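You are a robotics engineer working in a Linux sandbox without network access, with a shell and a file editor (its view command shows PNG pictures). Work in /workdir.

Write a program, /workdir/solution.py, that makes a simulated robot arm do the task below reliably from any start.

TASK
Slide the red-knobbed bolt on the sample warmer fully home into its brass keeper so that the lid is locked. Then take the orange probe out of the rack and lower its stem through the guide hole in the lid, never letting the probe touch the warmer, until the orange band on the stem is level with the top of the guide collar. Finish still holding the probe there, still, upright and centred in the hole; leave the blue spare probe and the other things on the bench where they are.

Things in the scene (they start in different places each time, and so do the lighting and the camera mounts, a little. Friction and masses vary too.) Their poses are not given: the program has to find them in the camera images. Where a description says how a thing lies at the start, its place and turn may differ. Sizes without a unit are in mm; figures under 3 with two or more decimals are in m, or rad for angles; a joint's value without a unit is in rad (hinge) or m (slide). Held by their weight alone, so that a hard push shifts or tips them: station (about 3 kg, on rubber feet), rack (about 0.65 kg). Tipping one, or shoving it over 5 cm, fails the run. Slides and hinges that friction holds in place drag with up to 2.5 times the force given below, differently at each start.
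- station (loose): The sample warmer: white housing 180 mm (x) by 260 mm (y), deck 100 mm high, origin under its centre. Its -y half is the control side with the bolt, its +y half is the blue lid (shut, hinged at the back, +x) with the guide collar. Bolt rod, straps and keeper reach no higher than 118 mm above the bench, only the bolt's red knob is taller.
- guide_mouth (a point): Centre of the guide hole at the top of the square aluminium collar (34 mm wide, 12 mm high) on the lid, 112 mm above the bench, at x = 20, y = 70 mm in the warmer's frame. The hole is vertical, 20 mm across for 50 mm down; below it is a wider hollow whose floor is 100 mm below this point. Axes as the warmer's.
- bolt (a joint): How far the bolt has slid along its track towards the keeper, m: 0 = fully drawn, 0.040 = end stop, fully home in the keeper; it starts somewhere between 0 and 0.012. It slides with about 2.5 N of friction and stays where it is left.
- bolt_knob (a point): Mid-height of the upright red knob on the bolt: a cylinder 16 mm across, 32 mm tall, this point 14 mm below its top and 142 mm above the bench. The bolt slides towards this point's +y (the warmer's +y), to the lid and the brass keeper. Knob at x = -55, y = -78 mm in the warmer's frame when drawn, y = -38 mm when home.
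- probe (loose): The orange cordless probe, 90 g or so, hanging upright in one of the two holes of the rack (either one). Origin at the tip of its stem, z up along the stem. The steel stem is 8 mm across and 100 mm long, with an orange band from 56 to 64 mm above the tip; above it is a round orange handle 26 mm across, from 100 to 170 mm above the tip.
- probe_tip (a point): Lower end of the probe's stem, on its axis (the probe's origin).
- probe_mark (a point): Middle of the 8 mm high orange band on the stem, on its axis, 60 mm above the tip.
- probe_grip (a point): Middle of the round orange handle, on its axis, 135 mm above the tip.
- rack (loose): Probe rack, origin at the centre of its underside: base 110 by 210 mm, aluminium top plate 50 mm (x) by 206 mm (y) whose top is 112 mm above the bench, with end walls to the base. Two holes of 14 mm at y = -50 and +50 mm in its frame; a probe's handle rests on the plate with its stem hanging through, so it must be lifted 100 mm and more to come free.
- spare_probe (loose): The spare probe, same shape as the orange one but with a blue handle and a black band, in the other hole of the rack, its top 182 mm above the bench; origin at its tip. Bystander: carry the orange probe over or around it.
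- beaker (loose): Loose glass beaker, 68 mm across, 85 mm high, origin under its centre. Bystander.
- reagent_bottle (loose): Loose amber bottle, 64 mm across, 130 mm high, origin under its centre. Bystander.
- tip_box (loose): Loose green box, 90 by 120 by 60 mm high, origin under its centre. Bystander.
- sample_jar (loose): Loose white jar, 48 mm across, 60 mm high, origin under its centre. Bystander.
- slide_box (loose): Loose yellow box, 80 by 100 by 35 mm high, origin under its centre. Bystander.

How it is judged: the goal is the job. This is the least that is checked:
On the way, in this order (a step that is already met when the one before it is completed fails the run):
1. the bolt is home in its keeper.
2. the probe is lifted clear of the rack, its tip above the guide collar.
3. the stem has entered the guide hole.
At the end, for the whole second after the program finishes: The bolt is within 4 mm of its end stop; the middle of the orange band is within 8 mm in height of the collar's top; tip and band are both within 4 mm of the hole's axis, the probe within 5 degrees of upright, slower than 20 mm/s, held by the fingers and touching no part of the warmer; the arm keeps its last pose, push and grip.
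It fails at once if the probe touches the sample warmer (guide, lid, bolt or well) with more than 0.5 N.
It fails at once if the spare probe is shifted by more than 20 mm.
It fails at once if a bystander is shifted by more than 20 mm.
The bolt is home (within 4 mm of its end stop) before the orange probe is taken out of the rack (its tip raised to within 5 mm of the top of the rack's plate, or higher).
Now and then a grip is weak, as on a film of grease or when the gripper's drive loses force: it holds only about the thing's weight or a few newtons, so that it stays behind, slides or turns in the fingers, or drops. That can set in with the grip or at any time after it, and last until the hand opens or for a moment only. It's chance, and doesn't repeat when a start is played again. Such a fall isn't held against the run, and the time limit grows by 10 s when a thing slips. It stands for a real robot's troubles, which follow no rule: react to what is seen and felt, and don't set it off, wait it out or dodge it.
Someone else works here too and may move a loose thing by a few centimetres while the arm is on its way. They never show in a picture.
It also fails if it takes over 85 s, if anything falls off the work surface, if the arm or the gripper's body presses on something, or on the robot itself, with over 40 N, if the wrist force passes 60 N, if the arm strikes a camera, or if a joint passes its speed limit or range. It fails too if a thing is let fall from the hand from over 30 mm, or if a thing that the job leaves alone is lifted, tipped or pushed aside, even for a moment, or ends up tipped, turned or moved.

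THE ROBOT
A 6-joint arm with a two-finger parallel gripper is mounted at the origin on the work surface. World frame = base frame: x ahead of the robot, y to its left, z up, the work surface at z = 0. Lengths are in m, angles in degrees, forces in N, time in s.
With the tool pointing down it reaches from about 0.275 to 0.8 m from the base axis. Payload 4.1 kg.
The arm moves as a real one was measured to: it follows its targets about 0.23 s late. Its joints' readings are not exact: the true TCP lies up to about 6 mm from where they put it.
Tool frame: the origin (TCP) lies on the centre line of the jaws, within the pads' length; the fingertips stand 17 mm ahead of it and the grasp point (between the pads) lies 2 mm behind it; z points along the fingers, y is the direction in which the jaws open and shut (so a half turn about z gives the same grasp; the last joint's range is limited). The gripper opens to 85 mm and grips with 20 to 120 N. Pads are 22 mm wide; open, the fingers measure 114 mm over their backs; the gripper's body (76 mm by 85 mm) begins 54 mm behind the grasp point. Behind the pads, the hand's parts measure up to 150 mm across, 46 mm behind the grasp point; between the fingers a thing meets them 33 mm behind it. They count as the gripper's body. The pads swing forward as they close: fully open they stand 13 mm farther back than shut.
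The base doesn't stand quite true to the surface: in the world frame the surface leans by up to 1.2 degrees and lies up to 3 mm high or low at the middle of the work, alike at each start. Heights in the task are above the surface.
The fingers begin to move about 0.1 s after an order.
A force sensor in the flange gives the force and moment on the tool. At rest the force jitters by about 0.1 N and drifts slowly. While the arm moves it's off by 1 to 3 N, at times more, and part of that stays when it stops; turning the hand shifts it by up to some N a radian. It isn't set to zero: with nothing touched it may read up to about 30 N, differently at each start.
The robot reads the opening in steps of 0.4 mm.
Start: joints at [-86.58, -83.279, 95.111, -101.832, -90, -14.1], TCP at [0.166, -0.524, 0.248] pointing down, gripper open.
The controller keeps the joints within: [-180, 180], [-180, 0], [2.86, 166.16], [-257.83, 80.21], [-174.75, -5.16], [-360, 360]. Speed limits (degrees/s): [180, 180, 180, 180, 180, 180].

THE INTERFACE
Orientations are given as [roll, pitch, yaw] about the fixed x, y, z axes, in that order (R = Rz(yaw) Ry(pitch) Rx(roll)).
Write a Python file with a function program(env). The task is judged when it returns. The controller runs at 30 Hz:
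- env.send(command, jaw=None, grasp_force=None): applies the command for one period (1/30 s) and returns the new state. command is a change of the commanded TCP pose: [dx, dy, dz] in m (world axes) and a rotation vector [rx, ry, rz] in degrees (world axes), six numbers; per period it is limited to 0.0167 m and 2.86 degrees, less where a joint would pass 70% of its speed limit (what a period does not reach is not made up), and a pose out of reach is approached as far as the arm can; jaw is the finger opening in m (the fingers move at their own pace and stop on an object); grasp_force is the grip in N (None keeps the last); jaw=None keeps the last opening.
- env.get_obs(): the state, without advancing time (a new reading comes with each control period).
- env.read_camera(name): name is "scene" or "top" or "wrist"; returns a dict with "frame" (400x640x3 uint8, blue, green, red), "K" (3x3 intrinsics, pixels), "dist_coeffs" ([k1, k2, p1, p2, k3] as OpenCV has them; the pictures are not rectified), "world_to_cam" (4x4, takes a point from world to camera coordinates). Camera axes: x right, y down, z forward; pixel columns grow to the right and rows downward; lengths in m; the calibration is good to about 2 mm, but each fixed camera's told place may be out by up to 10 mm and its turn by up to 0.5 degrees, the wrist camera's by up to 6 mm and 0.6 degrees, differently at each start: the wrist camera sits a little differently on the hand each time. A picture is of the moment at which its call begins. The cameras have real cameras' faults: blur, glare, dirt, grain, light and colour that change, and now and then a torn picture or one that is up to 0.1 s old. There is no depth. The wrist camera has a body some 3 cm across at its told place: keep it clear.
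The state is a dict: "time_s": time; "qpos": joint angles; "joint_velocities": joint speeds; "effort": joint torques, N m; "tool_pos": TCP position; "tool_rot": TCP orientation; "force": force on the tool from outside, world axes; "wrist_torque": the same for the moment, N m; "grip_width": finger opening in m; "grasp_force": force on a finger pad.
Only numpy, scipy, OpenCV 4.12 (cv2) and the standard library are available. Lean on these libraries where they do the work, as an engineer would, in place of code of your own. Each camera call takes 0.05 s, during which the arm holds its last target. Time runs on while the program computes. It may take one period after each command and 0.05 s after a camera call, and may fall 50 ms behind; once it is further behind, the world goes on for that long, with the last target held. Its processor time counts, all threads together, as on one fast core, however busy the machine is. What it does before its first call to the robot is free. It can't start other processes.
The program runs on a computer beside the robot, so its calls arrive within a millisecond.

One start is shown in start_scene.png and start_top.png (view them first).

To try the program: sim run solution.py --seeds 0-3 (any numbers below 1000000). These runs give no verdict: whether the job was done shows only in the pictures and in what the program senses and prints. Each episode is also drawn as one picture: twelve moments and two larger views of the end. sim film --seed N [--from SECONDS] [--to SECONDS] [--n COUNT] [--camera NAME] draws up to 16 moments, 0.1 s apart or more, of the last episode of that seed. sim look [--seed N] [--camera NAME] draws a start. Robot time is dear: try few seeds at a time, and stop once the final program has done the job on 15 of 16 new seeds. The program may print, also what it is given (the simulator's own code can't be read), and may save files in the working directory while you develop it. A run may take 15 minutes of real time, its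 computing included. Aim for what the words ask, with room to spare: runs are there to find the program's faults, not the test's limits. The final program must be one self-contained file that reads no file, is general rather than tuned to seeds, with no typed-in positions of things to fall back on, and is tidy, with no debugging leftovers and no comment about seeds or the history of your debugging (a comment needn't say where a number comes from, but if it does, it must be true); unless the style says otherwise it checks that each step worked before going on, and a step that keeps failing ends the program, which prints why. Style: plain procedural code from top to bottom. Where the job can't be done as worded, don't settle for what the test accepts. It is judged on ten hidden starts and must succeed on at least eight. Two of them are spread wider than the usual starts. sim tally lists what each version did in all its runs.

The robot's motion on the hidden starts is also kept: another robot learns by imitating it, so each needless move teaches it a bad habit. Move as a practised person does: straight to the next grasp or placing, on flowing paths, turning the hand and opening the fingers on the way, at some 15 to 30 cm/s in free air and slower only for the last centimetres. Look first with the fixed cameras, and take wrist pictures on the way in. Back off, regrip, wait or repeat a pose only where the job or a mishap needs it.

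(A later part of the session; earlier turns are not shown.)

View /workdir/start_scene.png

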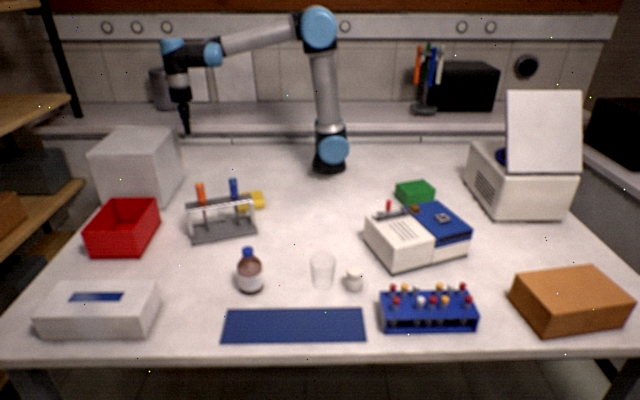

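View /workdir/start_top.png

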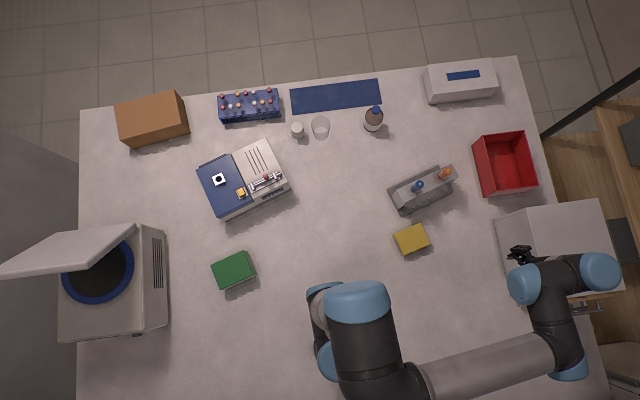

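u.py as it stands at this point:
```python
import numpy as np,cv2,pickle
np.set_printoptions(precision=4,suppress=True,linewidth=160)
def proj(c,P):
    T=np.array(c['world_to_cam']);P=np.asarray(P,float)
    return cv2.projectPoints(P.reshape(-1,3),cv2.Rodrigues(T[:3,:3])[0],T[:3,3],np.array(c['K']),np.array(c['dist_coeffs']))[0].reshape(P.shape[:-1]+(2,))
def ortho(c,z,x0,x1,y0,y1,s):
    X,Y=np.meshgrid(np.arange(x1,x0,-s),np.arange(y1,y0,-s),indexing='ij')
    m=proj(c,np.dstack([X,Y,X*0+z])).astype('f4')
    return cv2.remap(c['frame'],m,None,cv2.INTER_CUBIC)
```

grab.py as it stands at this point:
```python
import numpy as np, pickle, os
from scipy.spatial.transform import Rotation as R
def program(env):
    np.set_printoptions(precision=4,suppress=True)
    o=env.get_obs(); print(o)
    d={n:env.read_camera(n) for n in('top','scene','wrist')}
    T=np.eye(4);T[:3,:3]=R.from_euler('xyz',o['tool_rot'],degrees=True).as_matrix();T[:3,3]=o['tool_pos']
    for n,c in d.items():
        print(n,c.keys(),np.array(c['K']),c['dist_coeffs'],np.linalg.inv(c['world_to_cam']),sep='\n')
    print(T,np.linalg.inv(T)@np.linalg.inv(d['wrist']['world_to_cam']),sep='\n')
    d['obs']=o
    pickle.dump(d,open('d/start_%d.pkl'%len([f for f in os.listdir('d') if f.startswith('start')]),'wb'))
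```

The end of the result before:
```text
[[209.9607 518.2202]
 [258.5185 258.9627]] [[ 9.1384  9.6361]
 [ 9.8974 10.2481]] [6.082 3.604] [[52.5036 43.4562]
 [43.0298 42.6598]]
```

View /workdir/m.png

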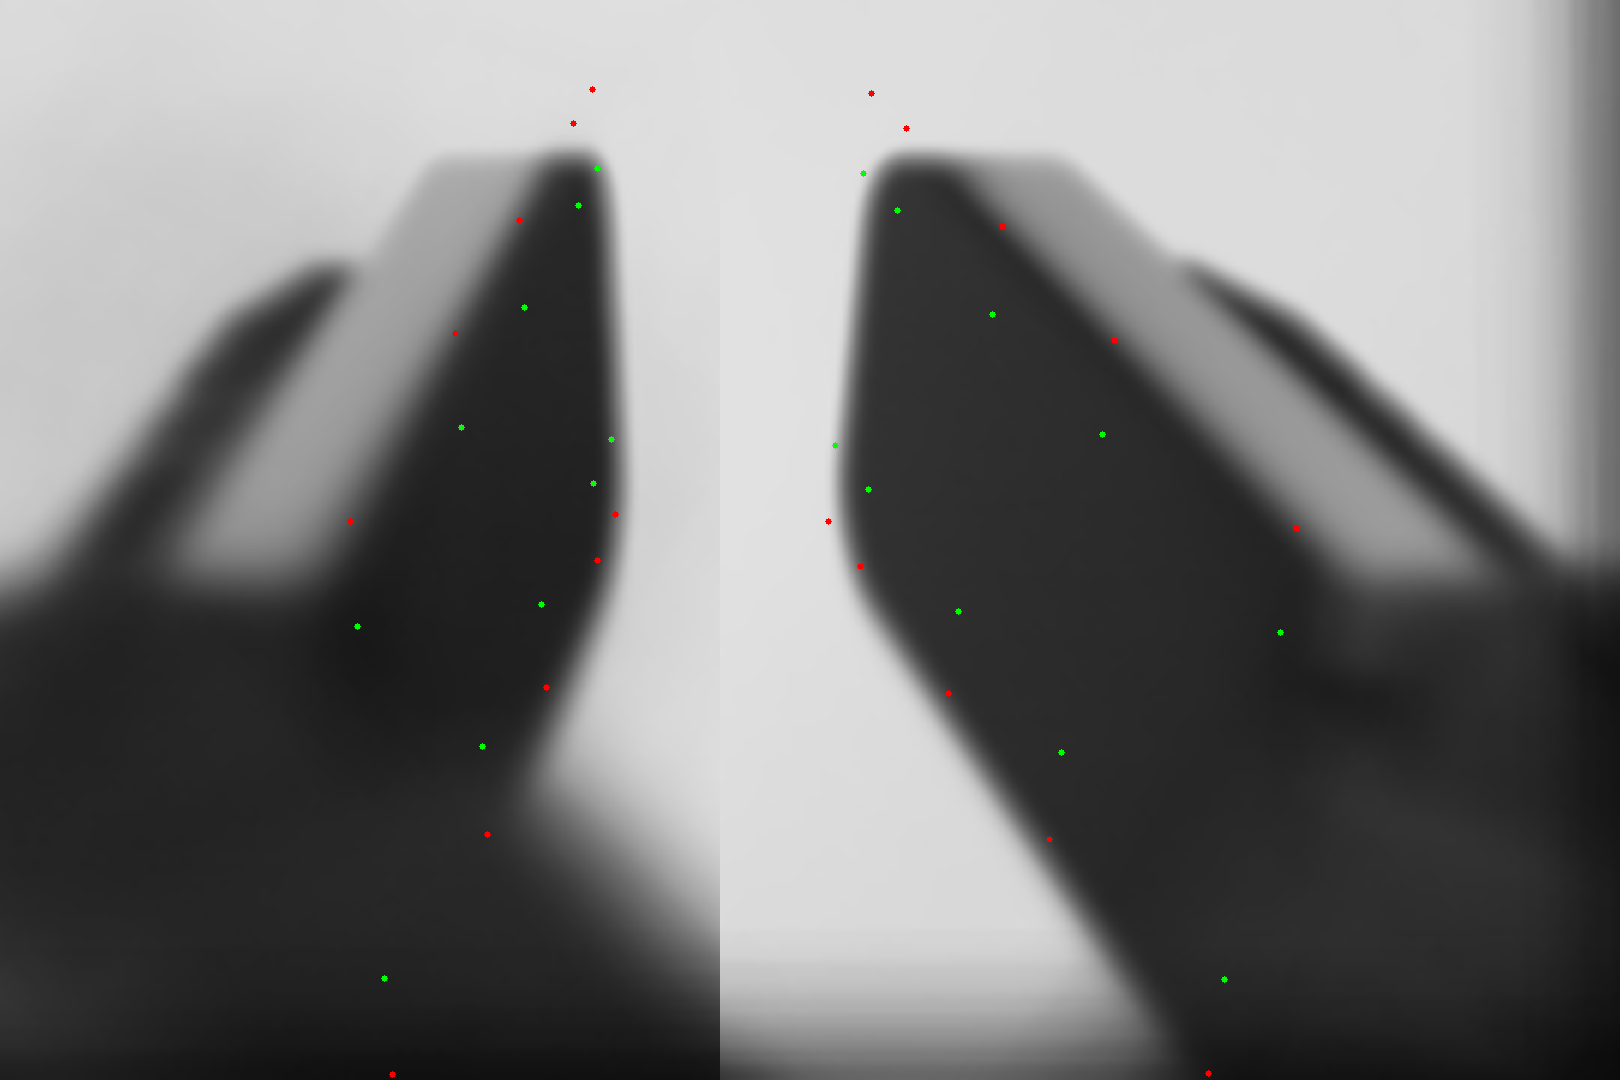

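```bash
cd /workdir; cat > ba.py <<'E'
from u import *
from scipy.spatial.transform import Rotation as R
from scipy.optimize import least_squares
st,im=pickle.load(open('d/r32479622.pkl','rb'))
def se3(v):
    T=np.eye(4);T[:3,:3]=R.from_rotvec(v[3:6]).as_matrix();T[:3,3]=v[:3];return T
def tp(T,P): return P@T[:3,:3].T+T[:3,3]
def tool(o):
    T=np.eye(4);T[:3,:3]=R.from_euler('xyz',o['tool_rot'],degrees=True).as_matrix();T[:3,3]=o['tool_pos'];return T
def seg(P): return np.stack([P[:-1],P[1:]],1)
def line(a,b,n): return seg(np.linspace(a,b,n+1))
def model(g):
    h,r,yi,yo,xf,xb,zl=g
    a=np.linspace(0,2*np.pi,33)
    L=[seg(np.c_[20+r*np.cos(a),70+r*np.sin(a),a*0+112])]
    for s in(-1,1): L+=[line([20+s*h,55,112],[20+s*h,85,112],10),line([5,70+s*h,112],[35,70+s*h,112],10)]
    L+=[line([-30,yi,zl],[80,yi,zl],15),line([-80,yo,zl],[80,yo,zl],15),line([xf,20,zl],[xf,120,zl],10),line([xb,20,zl],[xb,120,zl],10)]
    return np.vstack(L)/1e3
V=im[-10:-3]
y=np.radians(-20.5);O=np.array([.5496,.234,0])-R.from_euler('z',y).apply([.02,.07,0])
def cam(c,p): return dict(c,world_to_cam=se3(p[:6])@c['world_to_cam'])
p=np.r_[np.zeros(6),O,0,0,y,17,10,2,130,-90,90,100]
hp=np.array([[102,99],[46,36],[0,0],[70,35],[345,161],[357,211],[338,162]])
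def r0(q):
    p[6:8]=q[:2];p[:2]=q[2:4];p[8]=q[4]
    return np.concatenate([proj(cam(c,p),tp(se3(p[6:12]),np.array([.02,.07,.112])))-h for c,h in zip(V,hp) if h[0]])
print(least_squares(r0,np.r_[p[6:8],0,0,0]).fun)
for reach in(10,6,4,3,3):
    M=[]
    for c in V:
        S=proj(cam(c,p),tp(se3(p[6:12]),model(p[12:])));m=S.mean(1);t=S[:,1]-S[:,0];n=t[:,::-1]*[1,-1];n/=np.linalg.norm(n,axis=1)[:,None]
        k=np.arange(-reach,reach+.01,.1);G=cv2.GaussianBlur(c['frame'][...,2].astype('f4'),(0,0),1)
        pr=cv2.remap(G,(m[:,None]+n[:,None]*k[:,None]).astype('f4'),None,cv2.INTER_CUBIC)
        d=abs(pr[:,16:]-pr[:,:-16]);ok=(m>10).all(1)&(m<[630,240]).all(1)&(d.max(1)>8)
        M.append((m+n*k[8:-8][d.argmax(1)][:,None],n,ok))
    def res(p): return np.concatenate([((proj(cam(c,p),tp(se3(p[6:12]),model(p[12:]).mean(1)))-m)*n).sum(1)[ok] for c,(m,n,ok) in zip(V,M)]+[p[:3]/.01,p[3:6]/.02])
    s=least_squares(res,p,loss='cauchy',f_scale=.6,x_scale='jac');p=s.x;print(np.median(abs(s.fun)),p[:3]*1e3,np.degrees(p[3:6]),p[6:9],se3(p[6:12])[:3,2],p[12:])
c=cam(im[2],p);c['world_to_cam']=c['world_to_cam']@tool(c['obs']);print(np.linalg.inv(c['world_to_cam']))
S=6;big=cv2.resize(c['frame'],None,fx=S,fy=S,interpolation=cv2.INTER_CUBIC)
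for s in(-1,1):
  for x in(-11,-7,7,11):
    for z in(4,0,-10,-20,-33.5):
      q=proj(c,np.array([x,s*42.66,z])/1e3);cv2.circle(big,tuple(((q+.5)*S).astype(int)),3,(0,0,255) if abs(x)==11 else (0,255,0),-1)
cv2.imwrite('m.png',np.hstack([big[220*S:400*S,110*S:230*S],big[220*S:400*S,490*S:640*S]]))
o=[]
for i,z in((0,.1),(1,.118),(1,.156),(3,.156)):
    c=cam(V[i],p);c['world_to_cam']=c['world_to_cam']@se3(p[6:12]);o.append(ortho(c,z,-.1,.1,-.14,.14,.0004))
cv2.imwrite('m2.png',np.vstack([np.hstack(o[:2]),np.hstack(o[2:])]))
s=least_squares(lambda q:np.concatenate([proj(cam(c,p),q)-h for c,h in zip(im[-3:],[(355.5,185.5),(370,244),(394.5,340)])]),[.52,-.29,.18]);print(s.x,s.fun)
E
python3 ba.py
```

View /workdir/m.png

View /workdir/m2.png

```text
[-0.0447 -0.9206  0.183  -1.5679  0.636   0.2782  0.3242  0.9303 -1.1357  1.2697 -0.     -0.    ]
1.0002909763749344 [ 2.4936  5.1897 -0.    ] [-0. -0. -0.] [0.4996 0.1755 0.0048] [-0.  0.  1.] [ 17.      10.       2.     130.     -91.0857  90.     100.    ]
1.0000811083973065 [ 2.4936  5.1897 -0.    ] [-0. -0. -0.] [0.4996 0.1755 0.0048] [-0.  0.  1.] [ 17.      10.       2.     130.     -91.3586  90.     100.    ]
0.3184020631279765 [2.0429 4.7421 0.8262] [-0.053  -0.0644 -0.3867] [0.5023 0.1739 0.0053] [-0.0143  0.0007  0.9999] [ 17.5952  10.2113   1.878  129.8671 -90.5173  88.9535 100.9344]
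0.33354039186835827 [2.0466 4.9196 0.8355] [-0.0212 -0.0887 -0.3687] [0.5023 0.1735 0.0055] [-0.0135  0.0022  0.9999] [     17.5866      10.216        1.9728     129.845  -253673.9661      88.9818     100.9972]
0.3417791303634332 [2.0842 4.9513 0.8378] [-0.0273 -0.0936 -0.3804] [0.5024 0.1734 0.0055] [-0.0138  0.0028  0.9999] [      17.5878       10.2177        1.9741      129.8696 -4061837.8452       88.9764      101.0217]
[[-0.0054 -0.9647 -0.2633  0.0704]
 [ 1.     -0.0064  0.0028 -0.0137]
 [-0.0044 -0.2633  0.9647 -0.125 ]
 [ 0.      0.      0.      1.    ]]
[ 0.522  -0.2923  0.1854] [-0.2808 -0.2968  0.1519  0.3881  0.0335 -0.1198]
```

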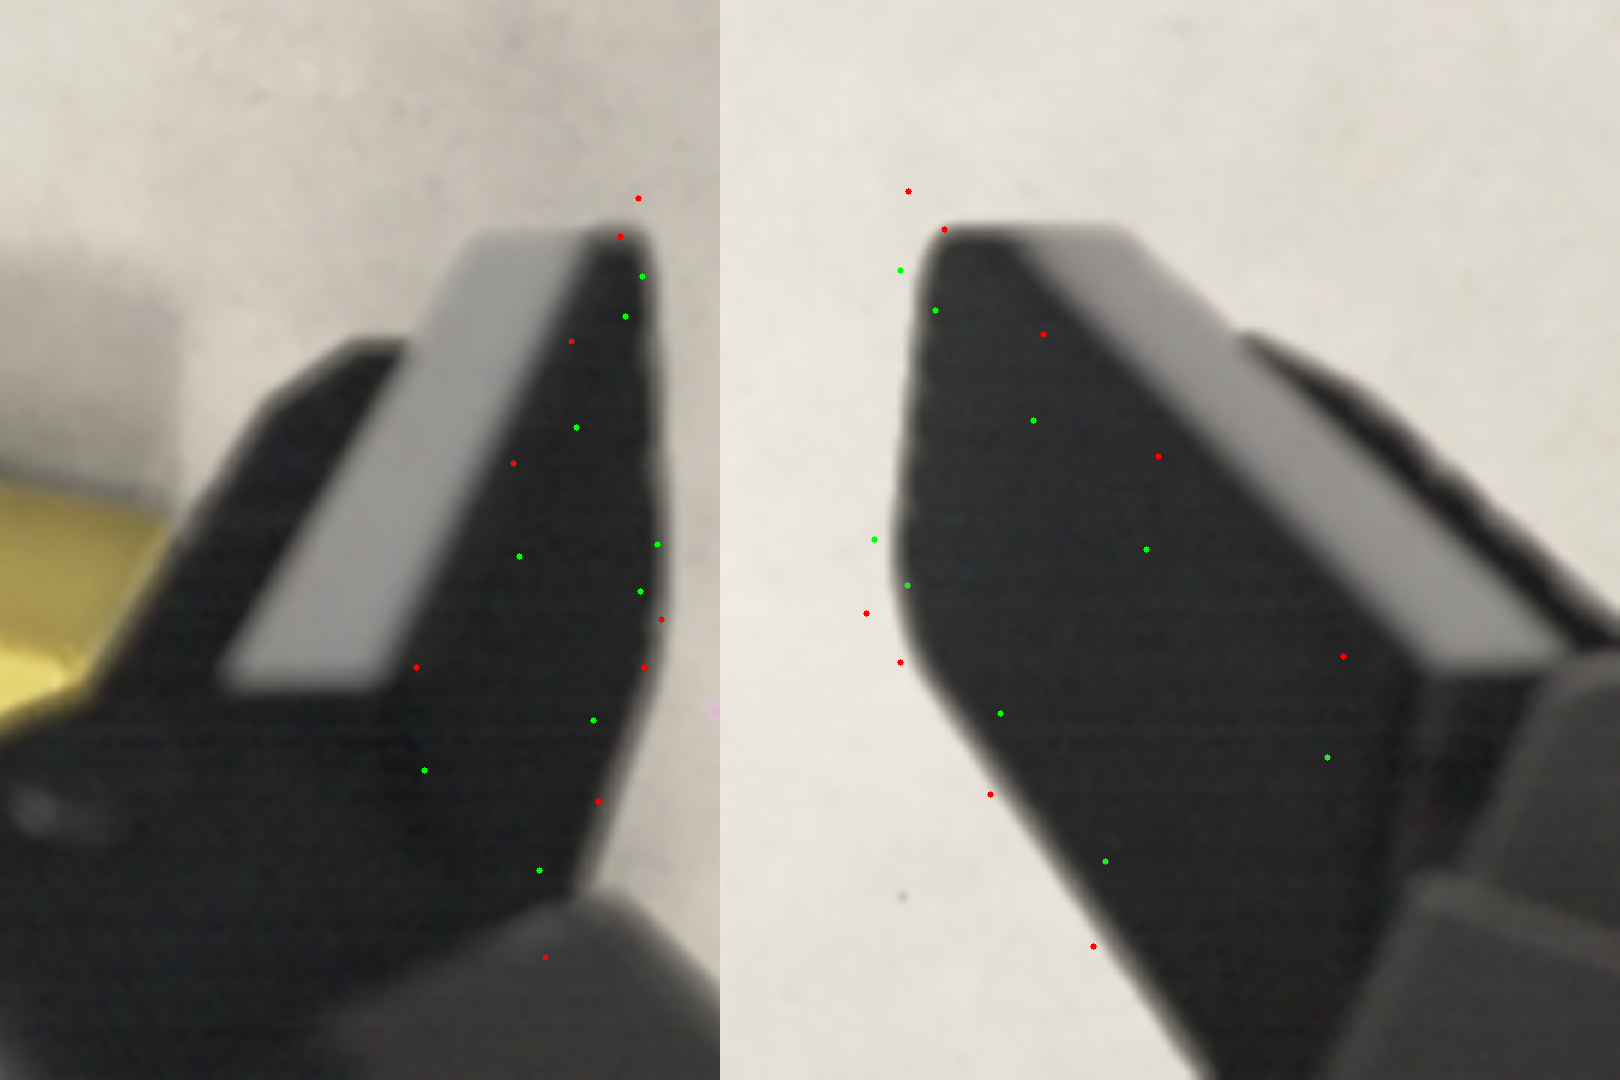

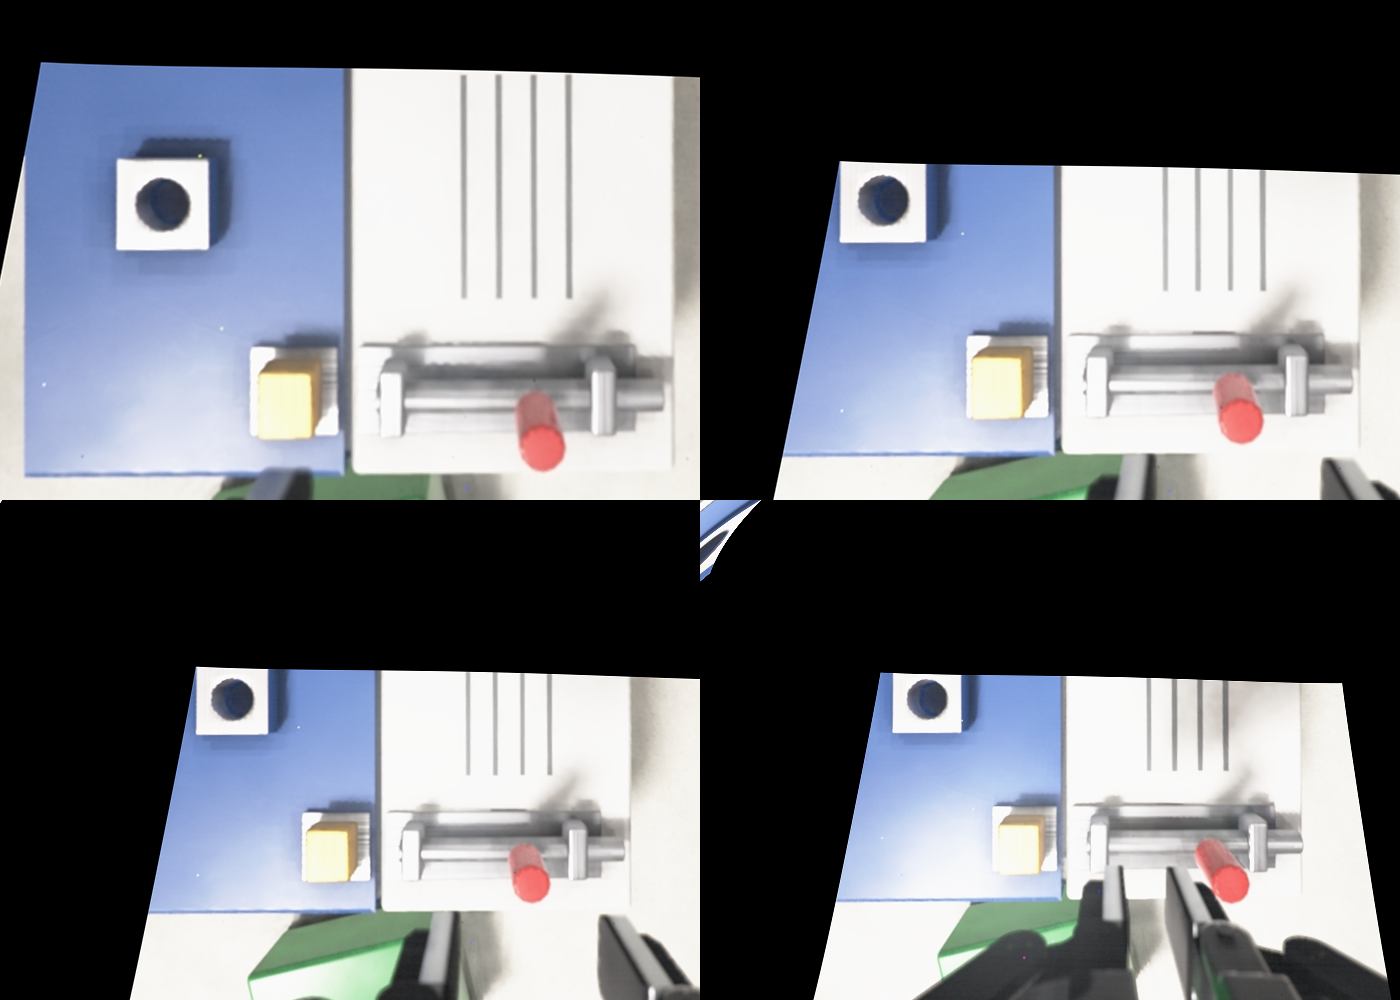

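```bash
cd /workdir; cat > grab.py <<'E'
import pickle
def program(env):
    o=env.get_obs()
    d={n:env.read_camera(n) for n in('top','scene','wrist')}; d['obs']=o
    tag='%08d'%(abs(float(o['force'][0]))*1e7%1e8); print('REC',tag)
    pickle.dump(d,open('d/start_%s.pkl'%tag,'wb'))
E
sim run grab.py --seeds 6,9,11,13,17,22,26,32,36,39 | grep -E "^seed|REC"
cat > p1.py <<'E'
"""Bolt the sample warmer's lid, then hold the orange probe in its guide hole.

The fixed cameras give rough places. The wrist camera, calibrated on the
fingertips, refines them on the way in and watches the probe in the hand.
The hand's path is a sum of smooth, overlapping strokes, so that corners and
corrections blend into one motion. Lengths are in m unless marked as mm.
"""
from types import SimpleNamespace

import cv2
import numpy as np
from scipy.optimize import least_squares
from scipy.spatial.transform import Rotation

MM = 0.001
UP = np.array([0.0, 0.0, 1.0])

# The warmer, in its own frame.
MOUTH = np.array([0.020, 0.070, 0.112])
KNOB_DRAWN = np.array([-0.055, -0.078, 0.156])   # centre of the knob's top
KNOB_RADIUS = 0.008
BOLT_TRAVEL = 0.040

# The probe. Its frame here has its origin at the top of the handle, z up.
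PROBE_LENGTH = 0.170
MARK_HEIGHT = 0.060
RACKED_TOP = 0.182


# ---------------------------------------------------------------- geometry

def frame(position, rotvec=(0.0, 0.0, 0.0)):
    pose = np.eye(4)
    pose[:3, :3] = cv2.Rodrigues(np.array(rotvec, float))[0]
    pose[:3, 3] = position
    return pose


def transform(pose, points):
    return np.asarray(points) @ pose[:3, :3].T + pose[:3, 3]


def tool_frame(state):
    turn = Rotation.from_euler("xyz", state["tool_rot"], degrees=True)
    return frame(state["tool_pos"], turn.as_rotvec())


def line(start, end, count):
    """A straight outline as short segments; its ends are given in mm."""
    points = np.linspace(start, end, count + 1) * MM
    return np.stack([points[:-1], points[1:]], axis=1)


def arc(centre, radius, count, start=0.0, end=2 * np.pi):
    """A level arc as short segments; centre and radius are given in mm."""
    angle = np.linspace(start, end, count + 1)
    points = (centre + radius * np.c_[np.cos(angle), np.sin(angle), 0 * angle]) * MM
    return np.stack([points[:-1], points[1:]], axis=1)


# ------------------------------------------------------------- image tools

def make_view(shot, correction):
    """A picture with its calibration, split into the channels used below."""
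    blue, green, red = cv2.split(cv2.medianBlur(shot["frame"], 3).astype(np.float32))
    to_cam = correction @ np.array(shot["world_to_cam"])
    return SimpleNamespace(K=np.array(shot["K"], float), dist=np.array(shot["dist_coeffs"], float),
                           to_cam=to_cam, eye=np.linalg.inv(to_cam)[:3, 3],
                           red=red, redness=red - green, blueness=blue - red)


def project(view, points):
    in_cam = transform(view.to_cam, points)
    pixels = cv2.projectPoints(in_cam.reshape(-1, 3), np.zeros(3), np.zeros(3), view.K, view.dist)[0]
    return pixels.reshape(in_cam.shape[:-1] + (2,))


def grid(half, step):
    """x and y of the cells of a square plan, measured from its middle."""
    count = round(half / step)
    return np.meshgrid(*[np.arange(-count, count + 1) * step] * 2)


def plan_view(view, image, centre, half, step):
    """The image as it falls on a level grid about centre; NaN where unseen."""
    count = round(half / step)
    corner = centre - count * step * np.array([1, 1, 0])
    cell_to_cam = np.c_[view.to_cam[:3, :2] * step, transform(view.to_cam, corner)]
    size = (2 * count + 1,) * 2
    rectify = (np.linalg.inv(cell_to_cam), np.eye(3), size, cv2.CV_32FC1)
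    cols, rows = cv2.initUndistortRectifyMap(view.K, view.dist, *rectify)
    plan = cv2.remap(image, cols, rows, cv2.INTER_LINEAR, borderValue=np.nan)
    # Far outside the picture the lens model folds back into it.
    plan[np.hypot(*cv2.initUndistortRectifyMap(np.eye(3), None, *rectify)) > 1.0] = np.nan
    return plan


def correlate(plan, template):
    return cv2.filter2D(np.nan_to_num(plan), -1, template.astype(np.float32),
                        borderType=cv2.BORDER_CONSTANT)


def peak(score, centre, step):
    """The best score of a plan, and where in the world it lies."""
    _, best, _, cell = cv2.minMaxLoc(score)
    return best, centre + np.r_[np.array(cell) - len(score) // 2, 0] * step


def find_edges(image, segments, reach):
    """Search across each segment (pixels) for a step that is high on its left."""
    middle = segments.mean(axis=1)
    normal = (segments[:, 1] - segments[:, 0])[:, ::-1] * [1, -1]
    normal /= np.linalg.norm(normal, axis=1, keepdims=True) + 1e-9
    offsets = np.arange(-reach - 1, reach + 1.1, 0.25)
    samples = (middle[:, None] + normal[:, None] * offsets[:, None]).astype(np.float32)
    profile = cv2.remap(image, samples, None, cv2.INTER_CUBIC, borderMode=cv2.BORDER_REPLICATE)
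    rise = profile[:, 8:] - profile[:, :-8]
    edge = middle + normal * offsets[4 + rise.argmax(axis=1), None]
    return edge, normal, rise.max(axis=1) > 3


def fit_outline(view, image, outline, guess, spread, reaches=(8, 4, 3)):
    """Fit outline(parameters) to the image's edges, staying about spread from guess.

    Returns the parameters and, for each segment, whether it lies on an edge.
    """
    image = cv2.GaussianBlur(image, (0, 0), 1.2)
    guess, spread = np.array(guess, float), np.array(spread, float)
    change = np.zeros(len(guess))
    for reach in reaches:
        segments = outline(guess + change * spread)
        in_cam = transform(view.to_cam, segments[:, 0]) @ view.K.T
        pinhole = in_cam[:, :2] / in_cam[:, 2:]
        edge, normal, usable = find_edges(image, project(view, segments), reach)
        usable &= np.all((pinhole > 12) & (pinhole < np.array(image.shape[::-1]) - 12), axis=1)

        def misses(trial):
            pixels = project(view, outline(guess + trial * spread).mean(axis=1))
            return np.where(usable, ((pixels - edge) * normal).sum(axis=1), 0.0)

        # Over a few pixels the projection is as good as linear.
        miss = misses(change)
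        slope = np.transpose([misses(change + d) - miss for d in np.eye(len(guess)) * 0.01]) / 0.01
        system, offset = np.vstack([slope, np.eye(len(guess))]), np.r_[miss, change]
        result = least_squares(lambda d: offset + system @ d, 0 * change, lambda d: system,
                               loss="soft_l1", f_scale=0.7, ftol=1e-4, max_nfev=12)
        change = change + result.x
    return guess + change * spread, usable & (np.abs(result.fun[:len(miss)]) < 2)


# ---------------------------------------------------------- finding things

def pad_outline():
    """The silhouette of the open fingertips from the wrist camera, tool frame."""
    pad = np.vstack([line((8.8, 49, 4), (8.8, 44, 4), 6),
                     line((6, 42.8, 4), (-6, 42.8, 4), 10),
                     line((-11, 42.8, -3), (-11, 42.8, -14), 8)])
    return np.vstack([pad, pad[:, ::-1] * [1, -1, 1]])[:, ::-1]


def calibrate_wrist(view):
    """The correction of the wrist camera's told pose that puts the pads where they show."""
    pads = transform(view.to_cam @ view.tool, pad_outline())
    own = SimpleNamespace(K=view.K, dist=view.dist, to_cam=np.eye(4))
    image = 60 * np.log(view.red + 20)

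    pixels = project(own, pads)
    normal = (pixels[:, 1] - pixels[:, 0])[:, ::-1] * [1, -1]
    normal *= 3 / np.linalg.norm(normal, axis=1, keepdims=True)
    shifts = np.dstack(grid(32, 2)).reshape(-1, 1, 2)
    outside, inside = (cv2.remap(image, np.float32(pixels.mean(axis=1) + shifts + side), None,
                                 cv2.INTER_LINEAR) for side in (normal, -normal))
    shift = shifts[np.minimum(outside - inside, 30).sum(axis=1).argmax(), 0]

    guess = np.r_[shift * pads[..., 2].mean() / view.K[0, 0], 0, 0]
    fit, on_edge = fit_outline(own, image, lambda p: transform(frame(p[:3], UP * p[3]), pads),
                               guess, [0.004, 0.004, 0.004, 0.005], (12, 5, 3))
    return fit if on_edge.mean() > 0.7 else None


def warmer_frame(warmer):
    """The pose of the warmer from its x, y, z and yaw (rad)."""
    return frame(warmer[:3], UP * warmer[3])


def match_warmer(view, centre, half, yaws):
    """The rough place of the warmer, by its blue lid with the collar and keeper on it."""
    step = 0.004
    blue = plan_view(view, cv2.blur(view.blueness / (view.blueness + 2 * view.red + 30), (3, 3)),
                     centre + 0.105 * UP, half, step)
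    if np.isnan(blue).all():
        return None
    blue = np.clip((blue - np.nanpercentile(blue, 30)) / 0.07 - 1, -1, 1).astype(np.float32)
    x, y = grid(172, step / MM)
    found = []
    for yaw in yaws:
        u, v = x * np.cos(yaw) + y * np.sin(yaw), y * np.cos(yaw) - x * np.sin(yaw)
        template = -1.0 * ((abs(u) < 105) & (v > -50) & (v < 146))
        template[(abs(u) < 89) & (abs(v - 66) < 64)] = 1
        template[(abs(u - 20) < 17) & (abs(v - 70) < 17) & (np.hypot(u - 20, v - 70) > 10)] = -4
        template[(abs(u + 55) < 16) & (abs(v - 21) < 16)] = -4
        score, place = peak(correlate(blue, template), centre, step)
        found.append((score, *place, yaw))
    return np.array(max(found)[1:])


def lid_outline():
    """The guide hole, the collar's top and the rim of the lid: 24, 24 and 48 segments."""
    collar = [(37.3, 87.3, 112), (2.7, 87.3, 112), (2.7, 52.7, 112), (37.3, 52.7, 112)]
    rim = [(89, 2, 100.5), (-89, 2, 100.5), (-89, 130, 100.5), (89, 130, 100.5)]
    return np.vstack([arc(MOUTH / MM, 10.3, 24)[:, ::-1]]
                     + [line(collar[i - 1], collar[i], 8)[1:-1] for i in range(4)]
                     + [line(rim[i - 1], rim[i], 12) for i in range(4)])


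def see_warmer(view, warmer):
    """The warmer's place from a wrist picture, or None."""
    lid = lid_outline()
    for search in (False, True):
        if search:
            warmer = match_warmer(view, warmer[:3], 0.22, warmer[3] + np.radians(np.arange(-16, 17, 4)))
            if warmer is None:
                break
        fit, on_edge = fit_outline(view, view.red, lambda p: transform(warmer_frame(p), lid),
                                   warmer, [0.01, 0.01, 0.003, 0.05], (12, 6, 3))
        if on_edge[:48].sum() >= 22 and on_edge[48:].sum() >= 8:
            return fit
    return None


def see_bolt(view, warmer):
    """How far the bolt has slid, from a wrist picture, or None."""
    pose = warmer_frame(warmer)
    slides = np.arange(-0.006, BOLT_TRAVEL + 0.008, MM)
    body = np.vstack([arc((0, 0, z), 6, 12)[:, 0] for z in (0, -10, -20)])
    knobs = KNOB_DRAWN + body + slides[:, None, None] * [0, 1, 0]
    redness = cv2.remap(view.redness, np.float32(project(view, transform(pose, knobs))), None,
                        cv2.INTER_LINEAR)
    guess = np.array([0, slides[redness.mean(axis=1).argmax()], 0])
    knob = cylinder_outline(view, pose @ frame(KNOB_DRAWN + guess), KNOB_RADIUS / MM, 26)
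    fit, on_edge = fit_outline(view, view.redness, lambda p: transform(pose, knob + KNOB_DRAWN + p),
                               guess, [0.003, 0.005, 0.0005])
    return fit[1] if on_edge.mean() > 0.5 else None


def cylinder_outline(view, pose, radius, length):
    """The far half of the top rim and both sides of a cylinder (mm) that hangs below pose."""
    eye = transform(np.linalg.inv(pose), view.eye) / MM
    towards = np.arctan2(eye[1], eye[0])
    tangent = np.arccos(min(radius / np.hypot(eye[0], eye[1]), 0.9))
    rim = arc((0, 0, 0), radius, 20, towards + tangent, towards + 2 * np.pi - tangent)
    first, last = rim[0, 0] / MM, rim[-1, 1] / MM
    return np.vstack([rim, line(first - length * UP, first, 10), line(last, last - length * UP, 10)])


def see_racked_probe(view, top):
    """The top of the upright orange handle near top, from a wrist picture, or None."""
    step = 0.0015
    radius = np.hypot(*grid(0.013, step))
    dot, ring = radius < 0.004, (radius > 0.006) & (radius < 0.012)
    plan = plan_view(view, view.redness - np.median(view.redness[::8, ::8]), top, 0.08, step)
    around = correlate(plan, ring / ring.sum())
    score, guess = peak(np.minimum(around, around - correlate(plan, dot / dot.sum())), top, step)
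    if score < 12:
        return None
    handle = np.vstack([arc((0, 0, 1), 4, 16)[:, ::-1], cylinder_outline(view, frame(guess), 13, 60)])
    fit, on_edge = fit_outline(view, view.redness, lambda p: handle + p, guess, [0.01, 0.01, 0.004])
    return fit if on_edge[:16].mean() > 0.6 and on_edge[16:].mean() > 0.5 else None


def find_probe(views, warmer):
    """The rough top of the orange probe: a small orange spot 100 mm from a small blue one."""
    step, half, centre = 0.005, 0.85, 0.150 * UP
    orange, blue = 0, 0
    for view, slack in zip(views, (3, 7)):
        spots = []
        for colour in (np.minimum(1.5 * view.redness, -view.blueness), view.blueness):
            spot = cv2.morphologyEx(cv2.GaussianBlur(colour, (0, 0), 2), cv2.MORPH_TOPHAT, np.ones((17, 17)))
            spot = plan_view(view, cv2.dilate(spot, np.ones((slack, slack))), centre, half, step)
            spots.append(np.nan_to_num(spot ** 2 / (spot ** 2 + 25 ** 2)))
        orange, blue = orange + spots[0], blue + spots[1]
    ring = np.uint8(abs(np.hypot(*grid(0.11, step)) - 0.1) < 0.006)
    score = orange * (0.5 + cv2.dilate(blue, ring))
    x, y = grid(half, step)
    on_warmer = transform(np.linalg.inv(warmer_frame(warmer)), np.dstack([x, y, 0 * x]))
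    score[np.all(abs(on_warmer[..., :2]) < [0.11, 0.15], axis=2)] = 0
    score[(np.hypot(x, y) < 0.27) | (np.hypot(x, y) > 0.81)] = 0
    best, place = peak(cv2.GaussianBlur(score, (0, 0), 1), RACKED_TOP * UP, step)
    return place if best > 0.6 else None

E
cat > t1.py <<'E'
from p1 import *
import p1,pickle,glob,time
from u import ortho
out=[]
pk=p1.peak
def spy(s,c,st):
    b,p=pk(s,c,st)
    if st==.005:
        s=s.copy();cv2.circle(s,cv2.minMaxLoc(s)[3],10,0,-1);print('  best',round(b,2),'second',pk(s,c,st))
    return b,p
p1.peak=spy
for f in sorted(glob.glob('d/start_*')):
    d=pickle.load(open(f,'rb'));V=[make_view(d[n],np.eye(4)) for n in('top','scene','wrist')];V[2].tool=tool_frame(d['obs'])
    t=time.process_time();w=match_warmer(V[0],np.array([.4,0,0]),.6,np.radians(np.arange(-90,91,6)));t1=time.process_time();p=find_probe(V[:2],w);t2=time.process_time();c=calibrate_wrist(V[2]);print(f,w,p,c,np.diff([t,t1,t2,time.process_time()]))
    a=d['top']['frame'].copy();b=d['scene']['frame'].copy()
    for q in project(V[0],transform(warmer_frame(w),lid_outline()[24:,0])):cv2.circle(a,tuple(q.astype(int)),0,(0,255,255))
    for i,v in((a,V[0]),(b,V[1])):cv2.circle(i,tuple(project(v,p).astype(int)),9,(0,255,0))
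    out.append(np.hstack([a[90:290,170:480],b[130:330,140:360]]))
cv2.imwrite('m.png',np.vstack([np.hstack(out[i:i+3]) for i in range(0,12,3)]))
C=[]
for i in range(110):
    v=make_view(dict(d['wrist'],frame=cv2.imread(f'lk/wrist_{i}.png')),np.eye(4));v.tool=V[2].tool;c=calibrate_wrist(v)
    if c is None:print('none',i)
    else:C.append(c*1e3)
C=np.array(C);print(C[0],C.mean(0),C.std(0),C.min(0),C.max(0),np.sort(np.linalg.norm(C[:,:3],axis=1))[::-1][:10])
E
python3 t1.py
```

View /workdir/m.png

```text
seed 6: ran (1.45 s)
    REC 29672479
seed 9: ran (1.45 s)
    REC 30653220
seed 11: ran (1.45 s)
    REC 47017946
seed 13: ran (1.45 s)
    REC 17614376
seed 17: ran (1.45 s)
    REC 77349244
seed 22: ran (1.45 s)
    REC 24942696
seed 26: ran (1.45 s)
    REC 33530006
seed 32: ran (1.45 s)
    REC 26969969
seed 36: ran (1.45 s)
    REC 49273651
seed 39: ran (1.45 s)
    REC 72206737
  best 3.63 second (1.9169262647628784, array([ 0.47 , -0.135,  0.182]))
d/start_0.pkl [0.552  0.308  0.     0.3142] [ 0.42  -0.125  0.182] [-0.0032  0.0037  0.0006  0.0016] [0.134  0.0346 0.0082]
  best 3.96 second (2.0989906787872314, array([ 0.48 , -0.295,  0.182]))
d/start_1.pkl [ 0.508   0.176   0.     -0.3142] [ 0.53  -0.29   0.182] [ 0.0024  0.0045 -0.0003 -0.0048] [0.1231 0.0327 0.0079]
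  best 3.64 second (1.9600688219070435, array([ 0.48 , -0.155,  0.182]))
d/start_17614376.pkl [ 0.532   0.236   0.     -0.2094] [ 0.53  -0.15   0.182] [ 0.0037  0.0017 -0.0025  0.0048] [0.1305 0.0301 0.0071]
  best 3.8 second (2.0341548919677734, array([ 0.57 , -0.105,  0.182]))
d/start_24942696.pkl [0.576  0.132  0.     0.1047] [ 0.52  -0.125  0.182] [ 0.0013  0.0025  0.0028 -0.0027] [0.1272 0.0321 0.0071]
  best 3.16 second (1.864349603652954, array([ 0.39 , -0.155,  0.182]))
d/start_26969969.pkl [ 0.616   0.084   0.     -0.1047] [ 0.44  -0.145  0.182] [-0.      0.0011 -0.0024  0.0048] [0.1242 0.0312 0.008 ]
  best 2.93 second (1.6060280799865723, array([ 0.58 , -0.195,  0.182]))
d/start_29672479.pkl [ 0.492   0.216   0.     -0.1047] [ 0.63  -0.2    0.182] [ 0.0025  0.0025 -0.0033  0.0011] [0.1269 0.0333 0.0079]
  best 4.24 second (2.218726634979248, array([ 0.395, -0.165,  0.182]))
d/start_30653220.pkl [0.616  0.096  0.     0.2094] [ 0.47  -0.15   0.182] [ 0.0034  0.0015 -0.0005  0.0027] [0.1246 0.0315 0.0073]
  best 3.7 second (1.7752982378005981, array([ 0.57 , -0.25 ,  0.182]))
d/start_33530006.pkl [0.608  0.188  0.     0.1047] [ 0.62  -0.255  0.182] [-0.      0.0061  0.0016  0.0081] [0.1262 0.031  0.0082]
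  best 2.64 second (1.8050671815872192, array([ 0.515, -0.13 ,  0.182]))
d/start_47017946.pkl [ 0.508   0.22    0.     -0.3142] [ 0.57  -0.125  0.182] [0.0024 0.0054 0.0026 0.0028] [0.1255 0.0312 0.0073]
  best 3.05 second (1.7533236742019653, array([ 0.58 , -0.205,  0.182]))
d/start_49273651.pkl [0.52  0.212 0.    0.   ] [ 0.63  -0.195  0.182] [ 0.0028 -0.0004  0.0027 -0.001 ] [0.1249 0.0308 0.0073]
  best 2.25 second (1.5901029109954834, array([0.74 , 0.185, 0.182]))
d/start_72206737.pkl [ 0.616   0.128   0.     -0.1047] [ 0.43  -0.225  0.182] [ 0.0031 -0.0013 -0.0001  0.0005] [0.1252 0.0316 0.007 ]
  best 3.18 second (1.763237476348877, array([0.66 , 0.205, 0.182]))
d/start_77349244.pkl [ 0.532   0.168   0.     -0.1047] [ 0.37  -0.26   0.182] [-0.0003 -0.0008 -0.0043  0.0003] [0.1286 0.0313 0.0069]
[ 2.413   4.4886 -0.3653 -4.8743] [0.3166 1.2163 0.544  1.7404] [2.3414 2.6868 2.6742 4.5738] [ -4.6799  -4.6459  -4.9861 -11.0608] [ 6.3135  6.5749  6.411  10.8935] [7.4152 7.3552 7.2741 6.6813 6.6659 6.5519 6.4886 6.4456 6.4151 6.3857]
```

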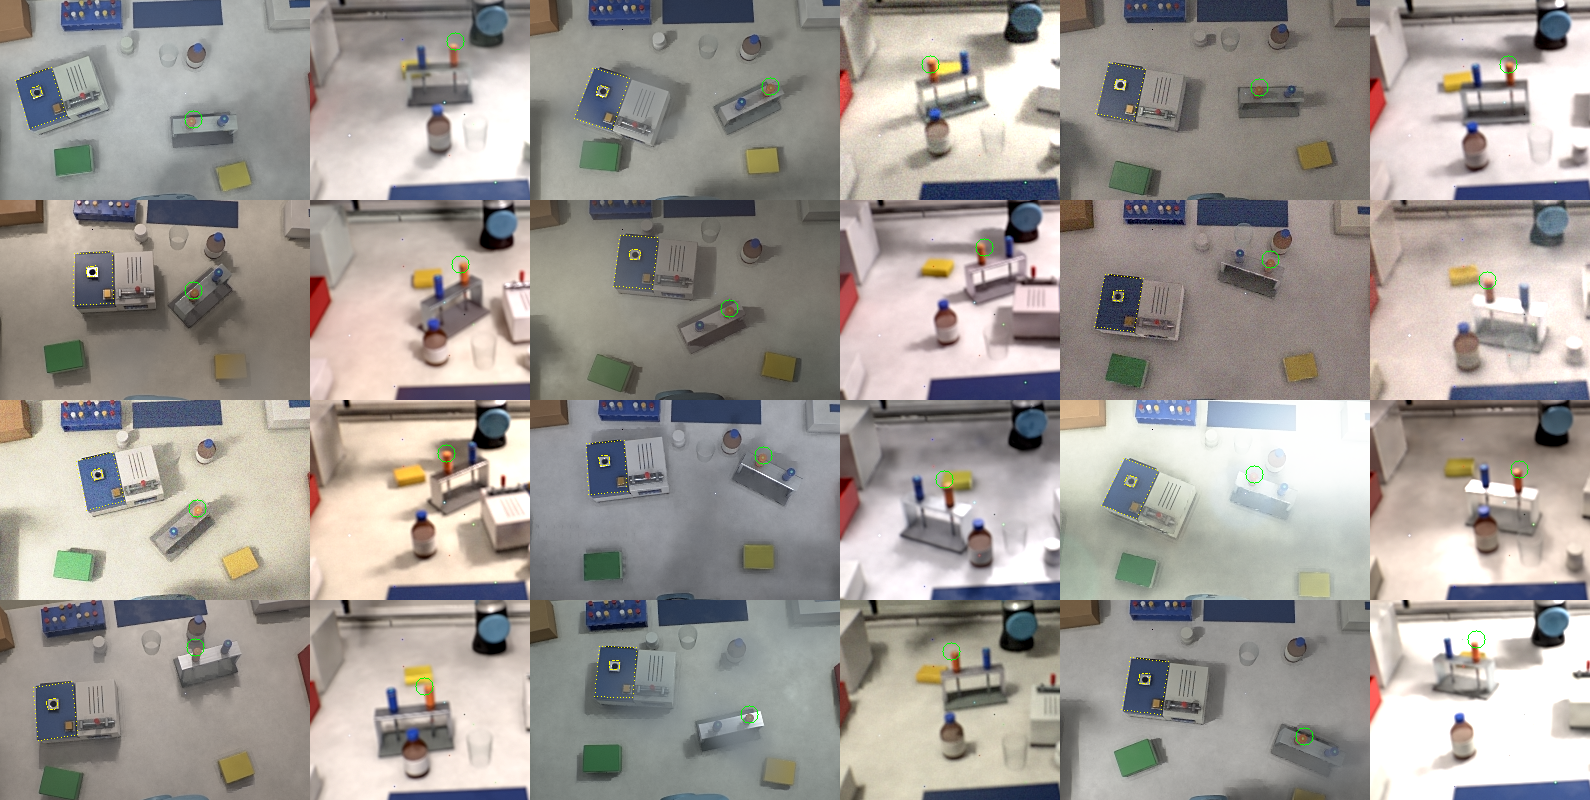

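```bash
cd /workdir; cat > t2.py <<'E'
from p1 import *
import pickle,time,u
st,im=pickle.load(open('d/r32479622.pkl','rb'))
v=make_view(im[2],np.eye(4));v.tool=tool_frame(im[2]['obs']);c=calibrate_wrist(v);C=frame(c[:3],UP*c[3])
for w0 in ([.508,.176,0,-.314],[.53,.14,0,-.2]):
  for i in im[8:]:
    t=time.process_time();v=make_view(i,C);w=see_warmer(v,np.array(w0));b=None if w is None else see_bolt(v,w);t=time.process_time()-t
    print(i['obs']['tool_pos'],None if w is None else (transform(warmer_frame(w),MOUTH),round(np.degrees(w[3]),2)),b and round(b,4),see_racked_probe(v,np.array([.55,-.27,.182])),round(t,3))
E
python3 t2.py
```

```text
[ 0.2882 -0.2646  0.2615] None None None 0.031
[ 0.3353 -0.164   0.2663] None None None 0.029
[ 0.3796 -0.0677  0.2711] None None None 0.033
[0.4166 0.0138 0.2752] None None None 0.03
[0.4431 0.0724 0.278 ] (array([0.5417, 0.2327, 0.1193]), np.float64(-17.5)) 0.0081 None 0.011
[0.4577 0.1049 0.2795] (array([0.542 , 0.232 , 0.1216]), np.float64(-18.39)) 0.009 None 0.013
[0.4626 0.1157 0.2799] (array([0.5421, 0.2322, 0.1213]), np.float64(-18.62)) 0.009 None 0.014
[0.4631 0.1168 0.28  ] (array([0.5421, 0.2322, 0.1212]), np.float64(-18.66)) 0.0091 None 0.014
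[0.4631 0.1169 0.28  ] (array([0.5421, 0.2322, 0.1211]), np.float64(-18.69)) 0.009 None 0.015
[0.4303 0.1291 0.23  ] (array([0.542 , 0.2331, 0.119 ]), np.float64(-17.95)) 0.0082 None 0.019
[0.4198 0.1011 0.19  ] None None None 0.039
[0.4408 0.1572 0.19  ] (array([0.5421, 0.2333, 0.1187]), np.float64(-18.2)) 0.0067 None 0.022
[0.5495 0.2339 0.29  ] (array([0.5435, 0.234 , 0.1193]), np.float64(-19.01)) 0.01 None 0.017
[0.5496 0.234  0.2001] (array([0.5431, 0.2339, 0.118 ]), np.float64(-19.45)) None None 0.015
[0.5496 0.234  0.29  ] (array([0.5426, 0.2337, 0.1187]), np.float64(-19.15)) None None 0.017
[ 0.524  -0.2885  0.29  ] None None [ 0.5192 -0.291   0.1757] 0.036
[ 0.524  -0.2885  0.2201] None None [ 0.5176 -0.291   0.1749] 0.007
[ 0.524  -0.2885  0.165 ] None None [ 0.5169 -0.2911  0.1769] 0.007
[ 0.2882 -0.2646  0.2615] None None None 0.025
[ 0.3353 -0.164   0.2663] None None None 0.026
[ 0.3796 -0.0677  0.2711] None None None 0.026
[0.4166 0.0138 0.2752] None None None 0.028
[0.4431 0.0724 0.278 ] (array([0.5417, 0.2319, 0.1207]), np.float64(-17.76)) 0.0083 None 0.031
[0.4577 0.1049 0.2795] (array([0.5419, 0.232 , 0.1216]), np.float64(-18.42)) 0.0089 None 0.034
[0.4626 0.1157 0.2799] (array([0.542 , 0.2322, 0.1212]), np.float64(-18.65)) 0.0089 None 0.033
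[0.4631 0.1168 0.28  ] (array([0.5421, 0.2322, 0.1212]), np.float64(-18.69)) 0.009 None 0.034
[0.4631 0.1169 0.28  ] (array([0.5421, 0.2321, 0.1213]), np.float64(-18.7)) 0.0091 None 0.034
[0.4303 0.1291 0.23  ] (array([0.5419, 0.233 , 0.1193]), np.float64(-17.97)) 0.0083 None 0.035
[0.4198 0.1011 0.19  ] None None None 0.029
[0.4408 0.1572 0.19  ] (array([0.5422, 0.2333, 0.1187]), np.float64(-18.29)) 0.0066 None 0.035
[0.5495 0.2339 0.29  ] (array([0.5434, 0.234 , 0.1191]), np.float64(-19.11)) 0.0097 None 0.033
[0.5496 0.234  0.2001] (array([0.5431, 0.2339, 0.118 ]), np.float64(-19.45)) None None 0.031
[0.5496 0.234  0.29  ] (array([0.5426, 0.2337, 0.1186]), np.float64(-19.19)) None None 0.032
[ 0.524  -0.2885  0.29  ] None None [ 0.5192 -0.291   0.1757] 0.028
[ 0.524  -0.2885  0.2201] None None [ 0.5176 -0.291   0.1749] 0.026
[ 0.524  -0.2885  0.165 ] None None [ 0.5169 -0.2911  0.1769] 0.006
```

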